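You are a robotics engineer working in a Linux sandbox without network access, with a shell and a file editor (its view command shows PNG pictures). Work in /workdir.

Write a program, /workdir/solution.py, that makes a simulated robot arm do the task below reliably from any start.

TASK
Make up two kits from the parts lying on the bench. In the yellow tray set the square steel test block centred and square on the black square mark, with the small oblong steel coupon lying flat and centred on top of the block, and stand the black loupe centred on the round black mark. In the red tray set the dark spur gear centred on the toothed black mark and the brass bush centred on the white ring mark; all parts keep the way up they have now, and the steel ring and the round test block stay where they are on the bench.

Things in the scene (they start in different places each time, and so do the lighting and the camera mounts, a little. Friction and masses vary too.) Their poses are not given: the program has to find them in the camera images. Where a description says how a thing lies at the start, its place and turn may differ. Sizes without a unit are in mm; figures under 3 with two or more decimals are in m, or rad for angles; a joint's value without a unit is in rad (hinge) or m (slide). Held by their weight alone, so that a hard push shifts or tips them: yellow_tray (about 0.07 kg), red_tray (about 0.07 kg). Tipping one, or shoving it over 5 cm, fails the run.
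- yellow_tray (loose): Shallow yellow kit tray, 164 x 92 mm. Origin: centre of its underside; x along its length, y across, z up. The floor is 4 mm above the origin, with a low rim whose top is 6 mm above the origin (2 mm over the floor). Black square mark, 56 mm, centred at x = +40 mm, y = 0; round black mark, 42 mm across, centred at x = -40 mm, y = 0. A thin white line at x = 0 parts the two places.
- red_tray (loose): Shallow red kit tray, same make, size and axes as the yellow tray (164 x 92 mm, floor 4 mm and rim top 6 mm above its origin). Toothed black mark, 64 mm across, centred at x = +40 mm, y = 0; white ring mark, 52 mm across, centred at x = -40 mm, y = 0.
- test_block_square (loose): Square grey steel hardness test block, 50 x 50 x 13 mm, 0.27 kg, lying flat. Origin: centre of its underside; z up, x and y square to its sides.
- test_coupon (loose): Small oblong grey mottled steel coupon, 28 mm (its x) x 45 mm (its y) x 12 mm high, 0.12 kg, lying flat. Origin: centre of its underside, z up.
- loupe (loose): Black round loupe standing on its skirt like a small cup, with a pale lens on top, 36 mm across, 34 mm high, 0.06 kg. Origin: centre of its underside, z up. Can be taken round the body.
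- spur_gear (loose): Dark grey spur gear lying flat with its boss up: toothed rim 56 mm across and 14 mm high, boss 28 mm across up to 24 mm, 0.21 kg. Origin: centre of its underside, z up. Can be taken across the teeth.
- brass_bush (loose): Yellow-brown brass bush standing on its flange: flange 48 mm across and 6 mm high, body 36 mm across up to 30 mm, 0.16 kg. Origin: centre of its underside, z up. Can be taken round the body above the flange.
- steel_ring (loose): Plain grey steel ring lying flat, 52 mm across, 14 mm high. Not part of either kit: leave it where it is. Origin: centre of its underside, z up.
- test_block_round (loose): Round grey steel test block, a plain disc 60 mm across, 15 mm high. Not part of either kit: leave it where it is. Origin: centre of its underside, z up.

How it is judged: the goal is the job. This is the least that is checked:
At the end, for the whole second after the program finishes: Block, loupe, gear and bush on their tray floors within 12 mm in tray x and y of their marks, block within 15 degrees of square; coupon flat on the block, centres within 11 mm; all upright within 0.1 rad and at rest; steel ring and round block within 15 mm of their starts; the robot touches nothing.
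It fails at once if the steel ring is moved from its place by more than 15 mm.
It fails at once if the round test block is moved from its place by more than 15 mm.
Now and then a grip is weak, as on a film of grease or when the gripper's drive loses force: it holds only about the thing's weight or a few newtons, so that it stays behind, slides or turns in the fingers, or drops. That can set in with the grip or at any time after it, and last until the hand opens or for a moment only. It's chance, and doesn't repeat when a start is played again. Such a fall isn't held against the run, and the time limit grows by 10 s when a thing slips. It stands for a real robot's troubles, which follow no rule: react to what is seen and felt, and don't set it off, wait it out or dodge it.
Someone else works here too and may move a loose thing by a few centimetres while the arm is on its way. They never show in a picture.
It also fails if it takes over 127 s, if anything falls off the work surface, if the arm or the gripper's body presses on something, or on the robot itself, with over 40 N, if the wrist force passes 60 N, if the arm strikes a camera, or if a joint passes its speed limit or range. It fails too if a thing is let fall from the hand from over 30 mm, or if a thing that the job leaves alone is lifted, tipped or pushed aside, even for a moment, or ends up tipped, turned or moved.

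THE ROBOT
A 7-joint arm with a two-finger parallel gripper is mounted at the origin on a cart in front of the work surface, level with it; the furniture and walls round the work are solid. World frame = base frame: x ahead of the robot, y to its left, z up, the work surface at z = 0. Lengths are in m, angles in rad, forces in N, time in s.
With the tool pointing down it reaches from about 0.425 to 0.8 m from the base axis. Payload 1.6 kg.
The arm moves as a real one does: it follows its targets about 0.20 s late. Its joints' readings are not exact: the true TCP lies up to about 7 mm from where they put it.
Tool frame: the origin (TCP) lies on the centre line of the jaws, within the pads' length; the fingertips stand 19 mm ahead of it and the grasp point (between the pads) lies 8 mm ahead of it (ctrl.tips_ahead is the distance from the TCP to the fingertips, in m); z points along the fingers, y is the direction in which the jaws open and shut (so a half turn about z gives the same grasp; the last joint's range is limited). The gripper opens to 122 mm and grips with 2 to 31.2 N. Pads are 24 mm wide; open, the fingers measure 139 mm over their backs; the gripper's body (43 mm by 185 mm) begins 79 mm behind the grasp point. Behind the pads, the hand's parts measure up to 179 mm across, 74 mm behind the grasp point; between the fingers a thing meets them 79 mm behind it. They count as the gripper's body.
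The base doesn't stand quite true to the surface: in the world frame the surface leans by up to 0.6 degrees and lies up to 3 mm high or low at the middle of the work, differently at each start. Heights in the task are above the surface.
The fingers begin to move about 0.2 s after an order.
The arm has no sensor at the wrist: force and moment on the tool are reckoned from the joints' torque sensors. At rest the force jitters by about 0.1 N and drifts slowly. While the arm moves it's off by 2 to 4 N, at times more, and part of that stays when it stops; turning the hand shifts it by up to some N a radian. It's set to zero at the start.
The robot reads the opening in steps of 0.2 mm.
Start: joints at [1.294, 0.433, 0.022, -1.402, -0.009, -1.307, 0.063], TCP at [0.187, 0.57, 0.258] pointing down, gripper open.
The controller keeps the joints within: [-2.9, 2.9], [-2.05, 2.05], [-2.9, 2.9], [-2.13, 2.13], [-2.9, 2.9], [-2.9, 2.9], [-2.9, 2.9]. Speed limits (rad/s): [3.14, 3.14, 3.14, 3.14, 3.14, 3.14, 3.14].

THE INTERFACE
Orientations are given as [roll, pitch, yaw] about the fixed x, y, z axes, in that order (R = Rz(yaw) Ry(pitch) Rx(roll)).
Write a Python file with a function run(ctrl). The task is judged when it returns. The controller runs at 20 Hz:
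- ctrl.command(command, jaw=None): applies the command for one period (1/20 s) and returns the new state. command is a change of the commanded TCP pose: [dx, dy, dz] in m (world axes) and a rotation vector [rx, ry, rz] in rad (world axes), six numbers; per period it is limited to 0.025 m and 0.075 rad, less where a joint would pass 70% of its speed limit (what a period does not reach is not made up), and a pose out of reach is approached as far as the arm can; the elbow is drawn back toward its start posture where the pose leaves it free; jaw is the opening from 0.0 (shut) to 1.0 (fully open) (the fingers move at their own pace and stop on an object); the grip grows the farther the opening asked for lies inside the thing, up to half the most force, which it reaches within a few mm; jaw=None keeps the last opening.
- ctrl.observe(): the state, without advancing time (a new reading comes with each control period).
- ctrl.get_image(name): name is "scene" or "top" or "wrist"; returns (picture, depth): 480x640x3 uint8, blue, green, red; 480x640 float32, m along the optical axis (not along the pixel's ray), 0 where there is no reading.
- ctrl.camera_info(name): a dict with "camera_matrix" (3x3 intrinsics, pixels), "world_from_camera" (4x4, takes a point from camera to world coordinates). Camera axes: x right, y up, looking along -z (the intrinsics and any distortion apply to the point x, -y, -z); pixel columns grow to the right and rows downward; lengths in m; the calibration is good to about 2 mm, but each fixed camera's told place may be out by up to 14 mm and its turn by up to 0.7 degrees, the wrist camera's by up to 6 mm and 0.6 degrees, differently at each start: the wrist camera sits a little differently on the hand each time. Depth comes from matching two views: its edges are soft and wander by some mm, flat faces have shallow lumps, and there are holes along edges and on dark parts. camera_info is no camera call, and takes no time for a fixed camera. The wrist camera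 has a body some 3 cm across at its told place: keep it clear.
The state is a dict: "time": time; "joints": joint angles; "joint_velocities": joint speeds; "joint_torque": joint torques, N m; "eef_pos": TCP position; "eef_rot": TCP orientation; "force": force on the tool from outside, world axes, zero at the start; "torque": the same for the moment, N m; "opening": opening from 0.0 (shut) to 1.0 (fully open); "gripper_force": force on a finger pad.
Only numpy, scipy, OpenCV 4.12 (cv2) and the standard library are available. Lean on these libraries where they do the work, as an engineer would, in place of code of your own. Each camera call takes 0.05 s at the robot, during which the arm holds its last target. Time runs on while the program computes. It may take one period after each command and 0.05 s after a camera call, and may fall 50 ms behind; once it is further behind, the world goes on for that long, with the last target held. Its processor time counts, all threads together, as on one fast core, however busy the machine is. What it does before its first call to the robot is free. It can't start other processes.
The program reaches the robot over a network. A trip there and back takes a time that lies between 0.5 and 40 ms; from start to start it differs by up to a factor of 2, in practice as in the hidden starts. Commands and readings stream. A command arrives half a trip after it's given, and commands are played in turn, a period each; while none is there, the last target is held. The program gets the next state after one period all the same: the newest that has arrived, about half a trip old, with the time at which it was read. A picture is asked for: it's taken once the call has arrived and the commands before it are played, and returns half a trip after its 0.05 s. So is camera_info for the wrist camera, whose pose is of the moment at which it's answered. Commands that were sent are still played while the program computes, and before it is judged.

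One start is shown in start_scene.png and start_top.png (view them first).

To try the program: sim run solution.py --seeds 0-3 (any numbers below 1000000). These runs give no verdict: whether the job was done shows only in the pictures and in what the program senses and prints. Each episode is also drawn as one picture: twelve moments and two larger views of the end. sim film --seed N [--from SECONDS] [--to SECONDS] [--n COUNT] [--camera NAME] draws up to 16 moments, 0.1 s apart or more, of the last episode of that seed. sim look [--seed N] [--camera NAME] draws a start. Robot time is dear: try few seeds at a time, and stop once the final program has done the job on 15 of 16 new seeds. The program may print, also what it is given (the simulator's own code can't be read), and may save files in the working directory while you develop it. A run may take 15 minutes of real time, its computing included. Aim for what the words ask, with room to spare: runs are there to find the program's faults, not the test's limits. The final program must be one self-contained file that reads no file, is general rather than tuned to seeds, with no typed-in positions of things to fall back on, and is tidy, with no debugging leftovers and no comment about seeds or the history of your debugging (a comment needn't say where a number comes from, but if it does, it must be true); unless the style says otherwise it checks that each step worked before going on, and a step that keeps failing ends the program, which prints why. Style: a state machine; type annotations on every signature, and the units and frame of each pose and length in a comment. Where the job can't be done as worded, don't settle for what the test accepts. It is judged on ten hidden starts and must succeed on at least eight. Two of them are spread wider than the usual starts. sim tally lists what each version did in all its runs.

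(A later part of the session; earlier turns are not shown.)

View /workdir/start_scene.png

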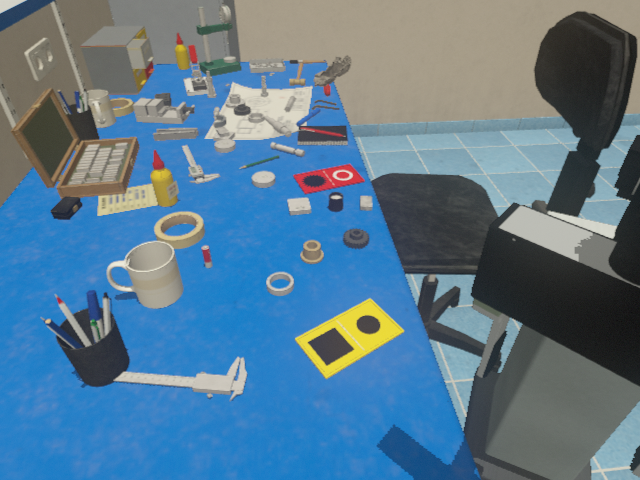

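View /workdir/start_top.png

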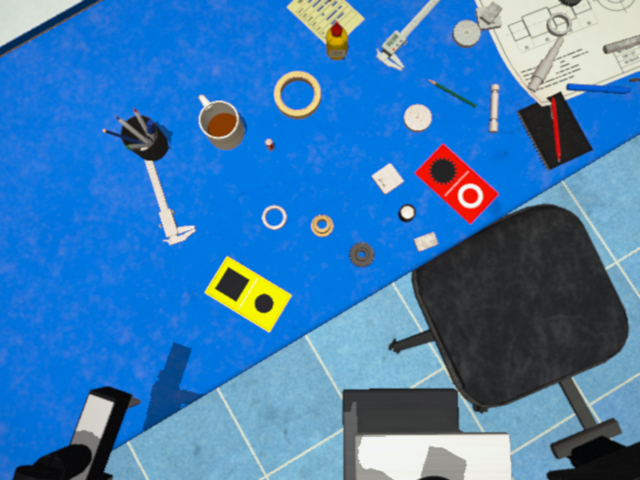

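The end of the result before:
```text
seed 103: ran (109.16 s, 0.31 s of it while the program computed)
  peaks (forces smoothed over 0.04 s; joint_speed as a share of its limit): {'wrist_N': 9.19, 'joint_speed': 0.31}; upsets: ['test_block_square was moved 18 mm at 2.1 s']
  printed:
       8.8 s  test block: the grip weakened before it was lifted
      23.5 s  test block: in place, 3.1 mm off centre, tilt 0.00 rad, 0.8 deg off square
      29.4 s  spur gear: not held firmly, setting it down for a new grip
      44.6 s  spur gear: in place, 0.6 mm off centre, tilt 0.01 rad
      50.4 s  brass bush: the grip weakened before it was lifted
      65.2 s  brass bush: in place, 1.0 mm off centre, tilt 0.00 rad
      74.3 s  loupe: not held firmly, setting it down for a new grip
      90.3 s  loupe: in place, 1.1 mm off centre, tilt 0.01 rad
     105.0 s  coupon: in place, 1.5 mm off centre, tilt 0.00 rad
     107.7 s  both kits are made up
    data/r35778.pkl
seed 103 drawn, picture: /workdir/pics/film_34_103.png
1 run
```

```bash
cd /workdir; sim run solution.py --seeds 200-207
```

```text
seed 200: ran (68.71 s, 0.15 s of it while the program computed)
  peaks (forces smoothed over 0.04 s; joint_speed as a share of its limit): {'wrist_N': 8.38, 'joint_speed': 0.33}
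  printed:
      16.6 s  test block: in place, 1.4 mm off centre, tilt 0.00 rad, 0.1 deg off square
      28.8 s  spur gear: in place, 1.4 mm off centre, tilt 0.01 rad
      40.1 s  brass bush: in place, 0.1 mm off centre, tilt 0.00 rad
      52.5 s  loupe: in place, 0.6 mm off centre, tilt 0.01 rad
      64.7 s  coupon: in place, 1.6 mm off centre, tilt 0.00 rad
      67.3 s  both kits are made up
seed 201: ran (74.18 s, 0.23 s of it while the program computed)
  peaks (forces smoothed over 0.04 s; joint_speed as a share of its limit): {'wrist_N': 12.15, 'joint_speed': 0.42}
  printed:
      17.6 s  test block: in place, 2.0 mm off centre, tilt 0.00 rad, 0.9 deg off square
      30.7 s  spur gear: in place, 1.0 mm off centre, tilt 0.01 rad
      44.0 s  brass bush: in place, 0.4 mm off centre, tilt 0.00 rad
      57.9 s  loupe: in place, 0.1 mm off centre, tilt 0.01 rad
      70.1 s  coupon: in place, 1.7 mm off centre, tilt 0.00 rad
      72.9 s  both kits are made up
seed 202: ran (72.26 s, 0.68 s of it while the program computed)
  peaks (forces smoothed over 0.04 s; joint_speed as a share of its limit): {'wrist_N': 9.0, 'joint_speed': 0.34}
  printed:
      16.4 s  test block: in place, 1.5 mm off centre, tilt 0.01 rad, 0.2 deg off square
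      29.1 s  spur gear: in place, 0.8 mm off centre, tilt 0.00 rad
      42.8 s  brass bush: in place, 2.0 mm off centre, tilt 0.00 rad
      56.2 s  loupe: in place, 1.1 mm off centre, tilt 0.02 rad
      68.2 s  coupon: in place, 0.6 mm off centre, tilt 0.00 rad
      70.9 s  both kits are made up
seed 203: ran (76.8 s, 0.11 s of it while the program computed)
  peaks (forces smoothed over 0.04 s; joint_speed as a share of its limit): {'wrist_N': 10.72, 'joint_speed': 0.37}; upsets: ['test_block_square was moved 23 mm at 2.8 s']
  printed:
      14.7 s  test block: in place, 0.9 mm off centre, tilt 0.00 rad, 0.1 deg off square
      28.2 s  spur gear: in place, 0.7 mm off centre, tilt 0.01 rad
      42.4 s  brass bush: in place, 0.8 mm off centre, tilt 0.00 rad
      55.7 s  loupe: in place, 0.6 mm off centre, tilt 0.01 rad
      60.8 s  coupon: the grip weakened before it was lifted
      72.9 s  coupon: in place, 1.1 mm off centre, tilt 0.00 rad
      75.4 s  both kits are made up
seed 204: ran (75.63 s, 0.42 s of it while the program computed)
  peaks (forces smoothed over 0.04 s; joint_speed as a share of its limit): {'wrist_N': 8.6, 'joint_speed': 0.35}
  printed:
      16.1 s  test block: in place, 1.8 mm off centre, tilt 0.00 rad, 0.2 deg off square
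      30.0 s  spur gear: in place, 1.1 mm off centre, tilt 0.00 rad
      45.8 s  brass bush: in place, 1.1 mm off centre, tilt 0.00 rad
      59.3 s  loupe: in place, 0.6 mm off centre, tilt 0.01 rad
      71.7 s  coupon: in place, 0.9 mm off centre, tilt 0.00 rad
      74.3 s  both kits are made up
seed 205: ran (74.83 s, 0.05 s of it while the program computed)
  peaks (forces smoothed over 0.04 s; joint_speed as a share of its limit): {'wrist_N': 8.22, 'joint_speed': 0.19}; upsets: ['test_block_square was moved 21 mm at 2.4 s']
  printed:
      15.4 s  test block: in place, 0.7 mm off centre, tilt 0.00 rad, 0.3 deg off square
      28.2 s  spur gear: in place, 0.7 mm off centre, tilt 0.00 rad
      44.1 s  brass bush: in place, 1.2 mm off centre, tilt 0.00 rad
      57.9 s  loupe: in place, 0.4 mm off centre, tilt 0.01 rad
      70.9 s  coupon: in place, 1.4 mm off centre, tilt 0.00 rad
      73.5 s  both kits are made up
seed 206: ran (72.46 s, 0.2 s of it while the program computed)
  peaks (forces smoothed over 0.04 s; joint_speed as a share of its limit): {'wrist_N': 9.27, 'joint_speed': 0.24}; upsets: ['test_block_square was moved 22 mm at 2.4 s']
  printed:
      15.0 s  test block: in place, 0.9 mm off centre, tilt 0.00 rad, 0.3 deg off square
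      28.3 s  spur gear: in place, 2.6 mm off centre, tilt 0.01 rad
      40.7 s  brass bush: in place, 0.7 mm off centre, tilt 0.01 rad
      55.8 s  loupe: in place, 0.6 mm off centre, tilt 0.02 rad
      68.4 s  coupon: in place, 1.7 mm off centre, tilt 0.00 rad
      71.1 s  both kits are made up
seed 207: ran (77.22 s, 0.91 s of it while the program computed)
  peaks (forces smoothed over 0.04 s; joint_speed as a share of its limit): {'wrist_N': 9.5, 'joint_speed': 0.5}; upsets: ['test_block_square was moved 16 mm at 2.1 s']
  printed:
      15.9 s  test block: in place, 0.8 mm off centre, tilt 0.00 rad, 0.1 deg off square
      30.5 s  spur gear: in place, 0.9 mm off centre, tilt 0.00 rad
      46.0 s  brass bush: in place, 1.2 mm off centre, tilt 0.00 rad
      59.8 s  loupe: in place, 0.5 mm off centre, tilt 0.01 rad
      73.2 s  coupon: in place, 1.3 mm off centre, tilt 0.01 rad
      75.9 s  both kits are made up
seed 200 drawn, picture: /workdir/pics/film_42_200.png
seed 201 drawn, picture: /workdir/pics/film_42_201.png
seed 202 drawn, picture: /workdir/pics/film_42_202.png
seed 203 drawn, picture: /workdir/pics/film_42_203.png
seed 204 drawn, picture: /workdir/pics/film_42_204.png
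seed 205 drawn, picture: /workdir/pics/film_42_205.png
seed 206 drawn, picture: /workdir/pics/film_42_206.png
seed 207 drawn, picture: /workdir/pics/film_42_207.png
8 run
```

```bash
cd /workdir; sim run solution.py --seeds 208-215; python3 - <<'E'
import cv2,glob,numpy as np
I=[cv2.imread(glob.glob(f'pics/film_*_{s}.png')[0]) for s in range(200,216)]
for n,J in(('a',I[:8]),('b',I[8:])):
    o=[np.hstack([np.vstack([i[:225,:300],i[450:675,900:]]),i[675:,600:]]) for i in J]
    cv2.imwrite(n+'.png',np.vstack([np.hstack(o[k:k+2]) for k in range(0,8,2)]))
E
```

View /workdir/a.png

View /workdir/b.png

```text
seed 208: ran (82.63 s, 0.21 s of it while the program computed)
  peaks (forces smoothed over 0.04 s; joint_speed as a share of its limit): {'wrist_N': 8.54, 'joint_speed': 0.29}
  printed:
      15.2 s  test block: in place, 0.4 mm off centre, tilt 0.00 rad, 0.7 deg off square
      20.1 s  spur gear: the grip weakened before it was lifted
      33.1 s  spur gear: in place, 1.6 mm off centre, tilt 0.00 rad
      48.0 s  brass bush: in place, 0.7 mm off centre, tilt 0.01 rad
      53.3 s  loupe: the grip weakened before it was lifted
      66.1 s  loupe: in place, 1.0 mm off centre, tilt 0.01 rad
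      78.6 s  coupon: in place, 1.1 mm off centre, tilt 0.00 rad
      81.3 s  both kits are made up
seed 209: ran (86.63 s, 0.67 s of it while the program computed)
  peaks (forces smoothed over 0.04 s; joint_speed as a share of its limit): {'wrist_N': 9.15, 'joint_speed': 0.32}
  printed:
      10.4 s  test block: slipped out of the fingers
      21.2 s  test block: its tray is not where it was last seen
      26.9 s  test block: in place, 2.6 mm off centre, tilt 0.01 rad, 1.3 deg off square
      35.5 s  spur gear: its tray is not where it was last seen
      41.2 s  spur gear: in place, 1.3 mm off centre, tilt 0.02 rad
      56.4 s  brass bush: in place, 1.0 mm off centre, tilt 0.00 rad
      70.2 s  loupe: in place, 0.9 mm off centre, tilt 0.02 rad
      82.6 s  coupon: in place, 0.2 mm off centre, tilt 0.00 rad
      85.3 s  both kits are made up
seed 210: ran (93.47 s, 0.21 s of it while the program computed)
  peaks (forces smoothed over 0.04 s; joint_speed as a share of its limit): {'wrist_N': 10.73, 'joint_speed': 0.33}; upsets: ['test_block_square was moved 23 mm at 4.0 s']
  printed:
      12.9 s  test block: its tray is not where it was last seen
      13.7 s  test block: no steady sight of its tray, setting it aside
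      32.1 s  test block: in place, 2.2 mm off centre, tilt 0.01 rad, 1.2 deg off square
      42.6 s  spur gear: its tray is not where it was last seen
      48.9 s  spur gear: in place, 1.2 mm off centre, tilt 0.01 rad
      64.1 s  brass bush: in place, 1.2 mm off centre, tilt 0.00 rad
      77.2 s  loupe: in place, 0.3 mm off centre, tilt 0.01 rad
      89.5 s  coupon: in place, 0.7 mm off centre, tilt 0.00 rad
      92.2 s  both kits are made up
seed 211: ran (77.61 s, 0.53 s of it while the program computed)
  peaks (forces smoothed over 0.04 s; joint_speed as a share of its limit): {'wrist_N': 10.45, 'joint_speed': 0.29}; upsets: ['test_block_square was moved 22 mm at 2.6 s']
  printed:
      15.6 s  test block: in place, 0.7 mm off centre, tilt 0.00 rad, 2.1 deg off square
      28.6 s  spur gear: in place, 1.0 mm off centre, tilt 0.01 rad
      43.0 s  brass bush: in place, 1.3 mm off centre, tilt 0.00 rad
      49.1 s  loupe: the grip weakened before it was lifted
      60.5 s  loupe: in place, 0.1 mm off centre, tilt 0.02 rad
      73.8 s  coupon: in place, 0.4 mm off centre, tilt 0.00 rad
      76.3 s  both kits are made up
seed 212: ran (77.97 s, 0.36 s of it while the program computed)
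  peaks (forces smoothed over 0.04 s; joint_speed as a share of its limit): {'wrist_N': 7.65, 'joint_speed': 0.34}
  printed:
      17.7 s  test block: in place, 3.1 mm off centre, tilt 0.00 rad, 0.9 deg off square
      30.5 s  spur gear: in place, 0.7 mm off centre, tilt 0.01 rad
      36.1 s  brass bush: the grip weakened before it was lifted
      49.2 s  brass bush: in place, 1.4 mm off centre, tilt 0.00 rad
      62.5 s  loupe: in place, 0.7 mm off centre, tilt 0.01 rad
      74.0 s  coupon: in place, 0.6 mm off centre, tilt 0.00 rad
      76.7 s  both kits are made up
seed 213: ran (78.73 s, 0.49 s of it while the program computed)
  peaks (forces smoothed over 0.04 s; joint_speed as a share of its limit): {'wrist_N': 9.36, 'joint_speed': 0.47}
  printed:
      20.2 s  test block: in place, 1.4 mm off centre, tilt 0.00 rad, 0.7 deg off square
      33.8 s  spur gear: in place, 0.2 mm off centre, tilt 0.00 rad
      47.6 s  brass bush: in place, 0.3 mm off centre, tilt 0.00 rad
      61.6 s  loupe: in place, 0.4 mm off centre, tilt 0.01 rad
      74.7 s  coupon: in place, 0.9 mm off centre, tilt 0.00 rad
      77.4 s  both kits are made up
seed 214: ran (78.13 s, 0.48 s of it while the program computed)
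  peaks (forces smoothed over 0.04 s; joint_speed as a share of its limit): {'wrist_N': 10.75, 'joint_speed': 0.47}; upsets: ['test_block_square was moved 24 mm at 2.8 s']
  printed:
      18.1 s  test block: in place, 1.4 mm off centre, tilt 0.00 rad, 0.1 deg off square
      31.2 s  spur gear: in place, 1.4 mm off centre, tilt 0.01 rad
      42.5 s  brass bush: in place, 2.6 mm off centre, tilt 0.01 rad
      48.5 s  loupe: the grip weakened before it was lifted
      61.5 s  loupe: in place, 0.6 mm off centre, tilt 0.02 rad
      74.1 s  coupon: in place, 0.8 mm off centre, tilt 0.00 rad
      76.8 s  both kits are made up
seed 215: ran (74.0 s, 0.51 s of it while the program computed)
  peaks (forces smoothed over 0.04 s; joint_speed as a share of its limit): {'wrist_N': 8.89, 'joint_speed': 0.32}; upsets: ['test_block_square was moved 25 mm at 1.9 s']
  printed:
      15.1 s  test block: in place, 0.7 mm off centre, tilt 0.00 rad, 0.1 deg off square
      27.4 s  spur gear: in place, 0.8 mm off centre, tilt 0.01 rad
      43.2 s  brass bush: in place, 0.4 mm off centre, tilt 0.00 rad
      57.2 s  loupe: in place, 0.4 mm off centre, tilt 0.01 rad
      70.0 s  coupon: in place, 0.6 mm off centre, tilt 0.00 rad
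      72.6 s  both kits are made up
seed 208 drawn, picture: /workdir/pics/film_50_208.png
seed 209 drawn, picture: /workdir/pics/film_50_209.png
seed 210 drawn, picture: /workdir/pics/film_50_210.png
seed 211 drawn, picture: /workdir/pics/film_50_211.png
seed 212 drawn, picture: /workdir/pics/film_50_212.png
seed 213 drawn, picture: /workdir/pics/film_50_213.png
seed 214 drawn, picture: /workdir/pics/film_50_214.png
seed 215 drawn, picture: /workdir/pics/film_50_215.png
8 run
```

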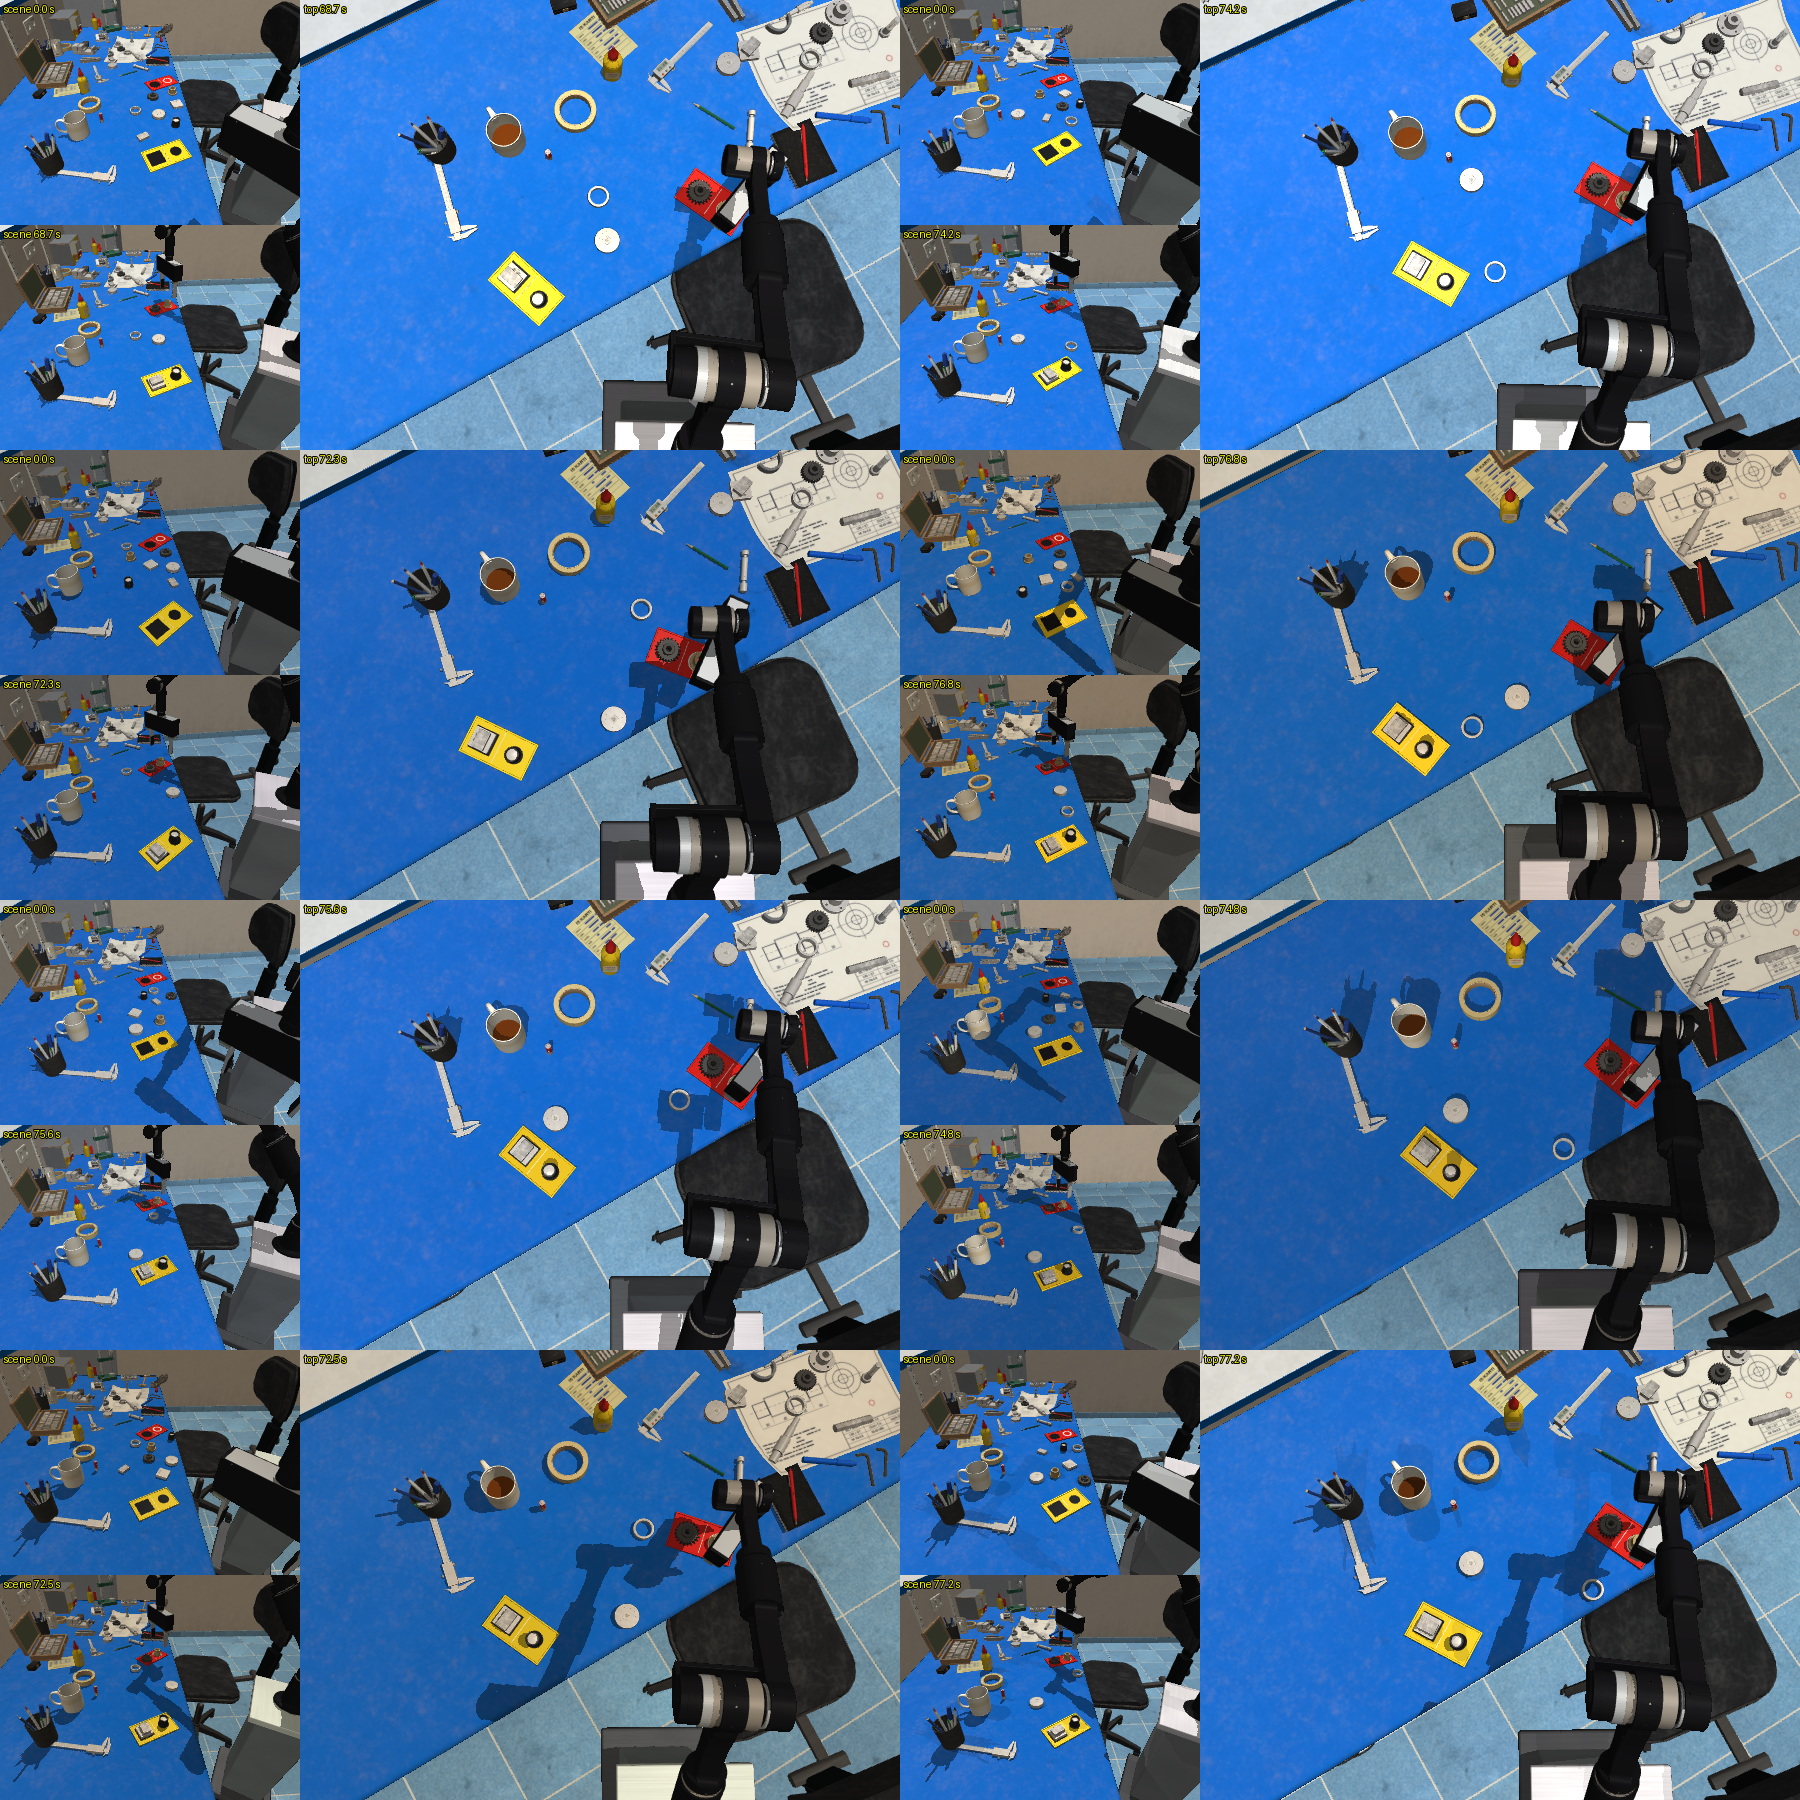

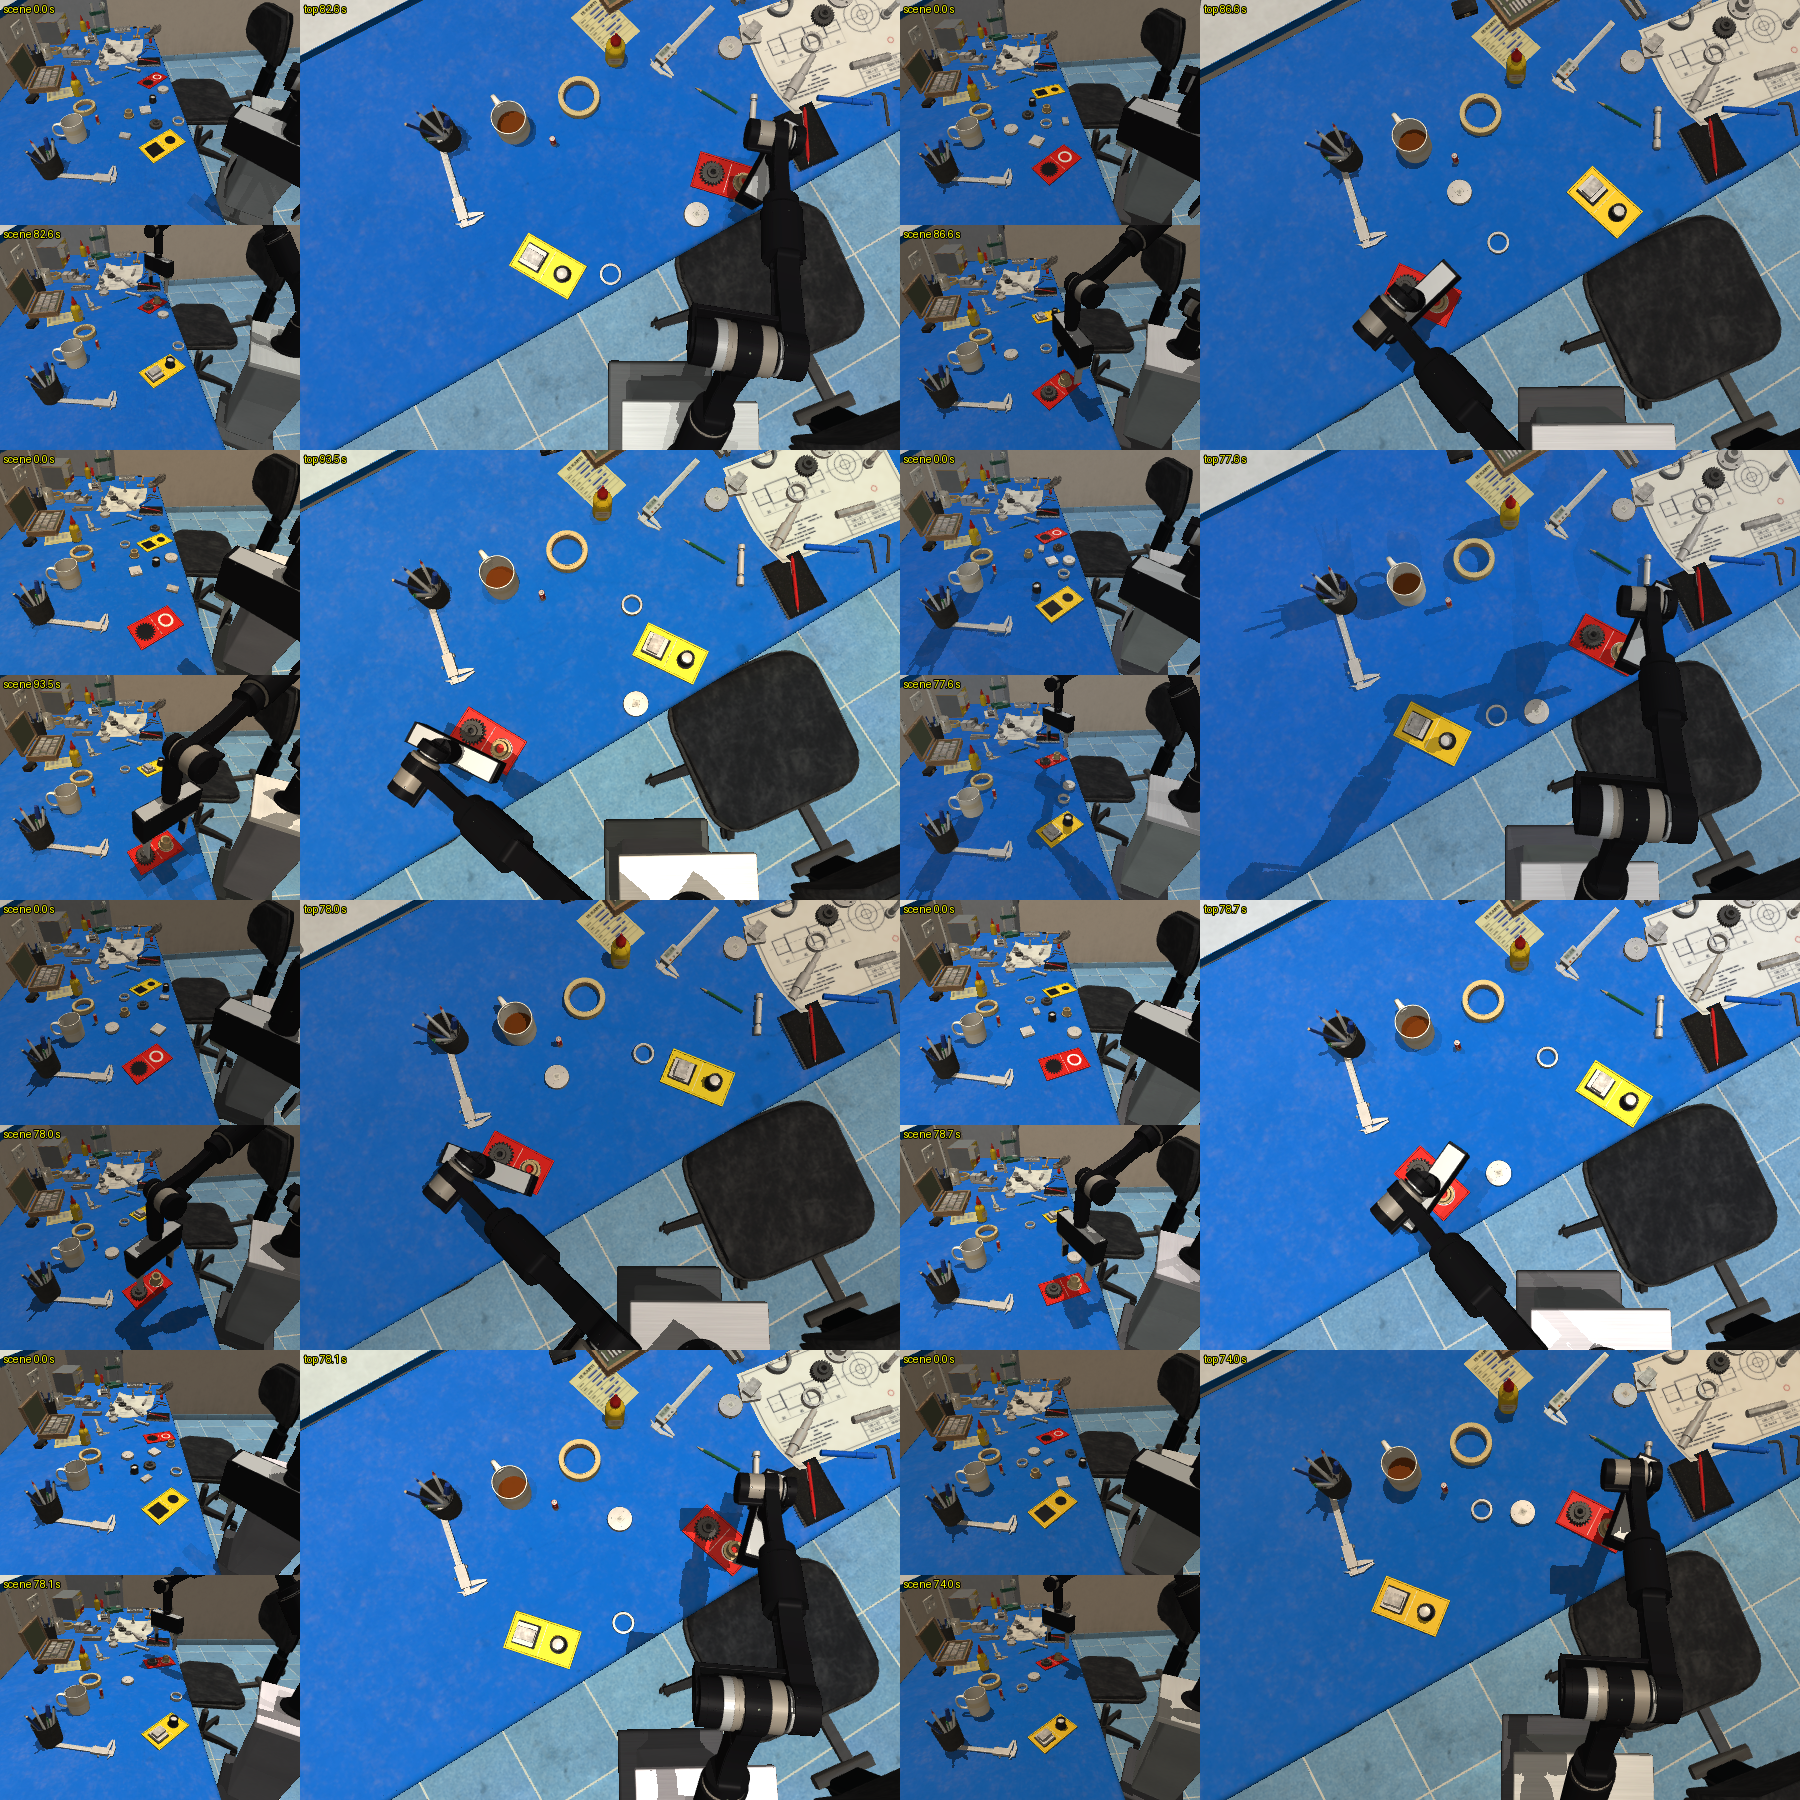

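```bash
cd /workdir; sim film --seed 210 --from 12.8 --to 13.7 --n 4 --camera wrist; cp $(ls -t pics/part_*_210.png | head -1) /tmp/f.png; python3 - <<'E'
import ast
s=open('solution.py').read()
print('unannotated',[n.name for n in ast.walk(ast.parse(s)) if isinstance(n,ast.FunctionDef) and (n.returns is None or any(a.annotation is None and a.arg!='self' for a in n.args.args))])
E
grep -nE 'seed|open\(|pickle|debug' solution.py; wc -l solution.py; sim tally; rm -rf data __pycache__ a.png b.png chk.py dev.py devinj.py ed.py inj.py lg.py off.py ov.py probe.py probe2.py rep.py tail.py v.py; ls
```

View /tmp/f.png

```text
picture: /workdir/pics/part_2_210.png
unannotated []
1067 solution.py
version 1, probe.py: 6 runs, on seeds 0-5; peak wrist force 2 N, highest fall 0 mm, largest shift of a thing to be left alone 0 mm
version 2, probe2.py: 1 runs, on seeds 0; peak wrist force 13 N, highest fall 0 mm, largest shift of a thing to be left alone 0 mm
version 3, dev.py: 3 runs, on seeds 3-5; peak wrist force 43 N, highest fall 0 mm, largest shift of a thing to be left alone 0 mm
version 4, dev.py: 2 runs, on seeds 4-5; peak wrist force 12 N, highest fall 0 mm, largest shift of a thing to be left alone 0 mm
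version 5, dev.py: 3 runs, on seeds 3-5; peak wrist force 9 N, highest fall 0 mm, largest shift of a thing to be left alone 0 mm
version 6, dev.py: 6 runs, on seeds 10-15; peak wrist force 10 N, highest fall 0 mm, largest shift of a thing to be left alone 0 mm
version 7, devinj.py: 3 runs, on seeds 10-12; peak wrist force 10 N, highest fall 36 mm, largest shift of a thing to be left alone 0 mm
version 8, solution.py: 8 runs, on seeds 100-107; peak wrist force 11 N, highest fall 0 mm, largest shift of a thing to be left alone 0 mm
version 9, devinj.py: 1 runs, on seeds 103; peak wrist force 12 N, highest fall 0 mm, largest shift of a thing to be left alone 0 mm
version 10, devinj.py: 1 runs, on seeds 103; peak wrist force 9 N, highest fall 0 mm, largest shift of a thing to be left alone 0 mm
version 11, solution.py as it stands: 16 runs, on seeds 200-215; peak wrist force 12 N, highest fall 0 mm, largest shift of a thing to be left alone 0 mm
pics
solution.py
start_scene.png
start_top.png
```

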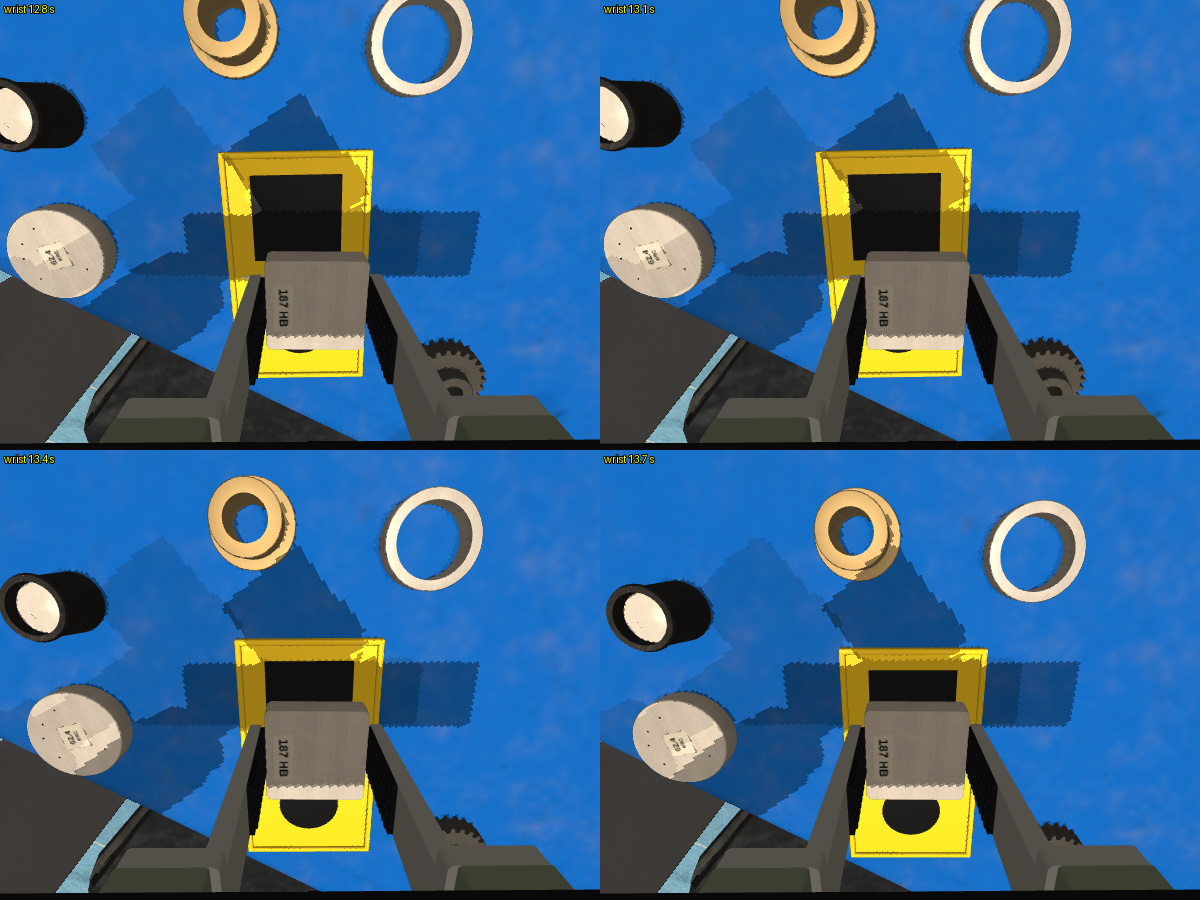

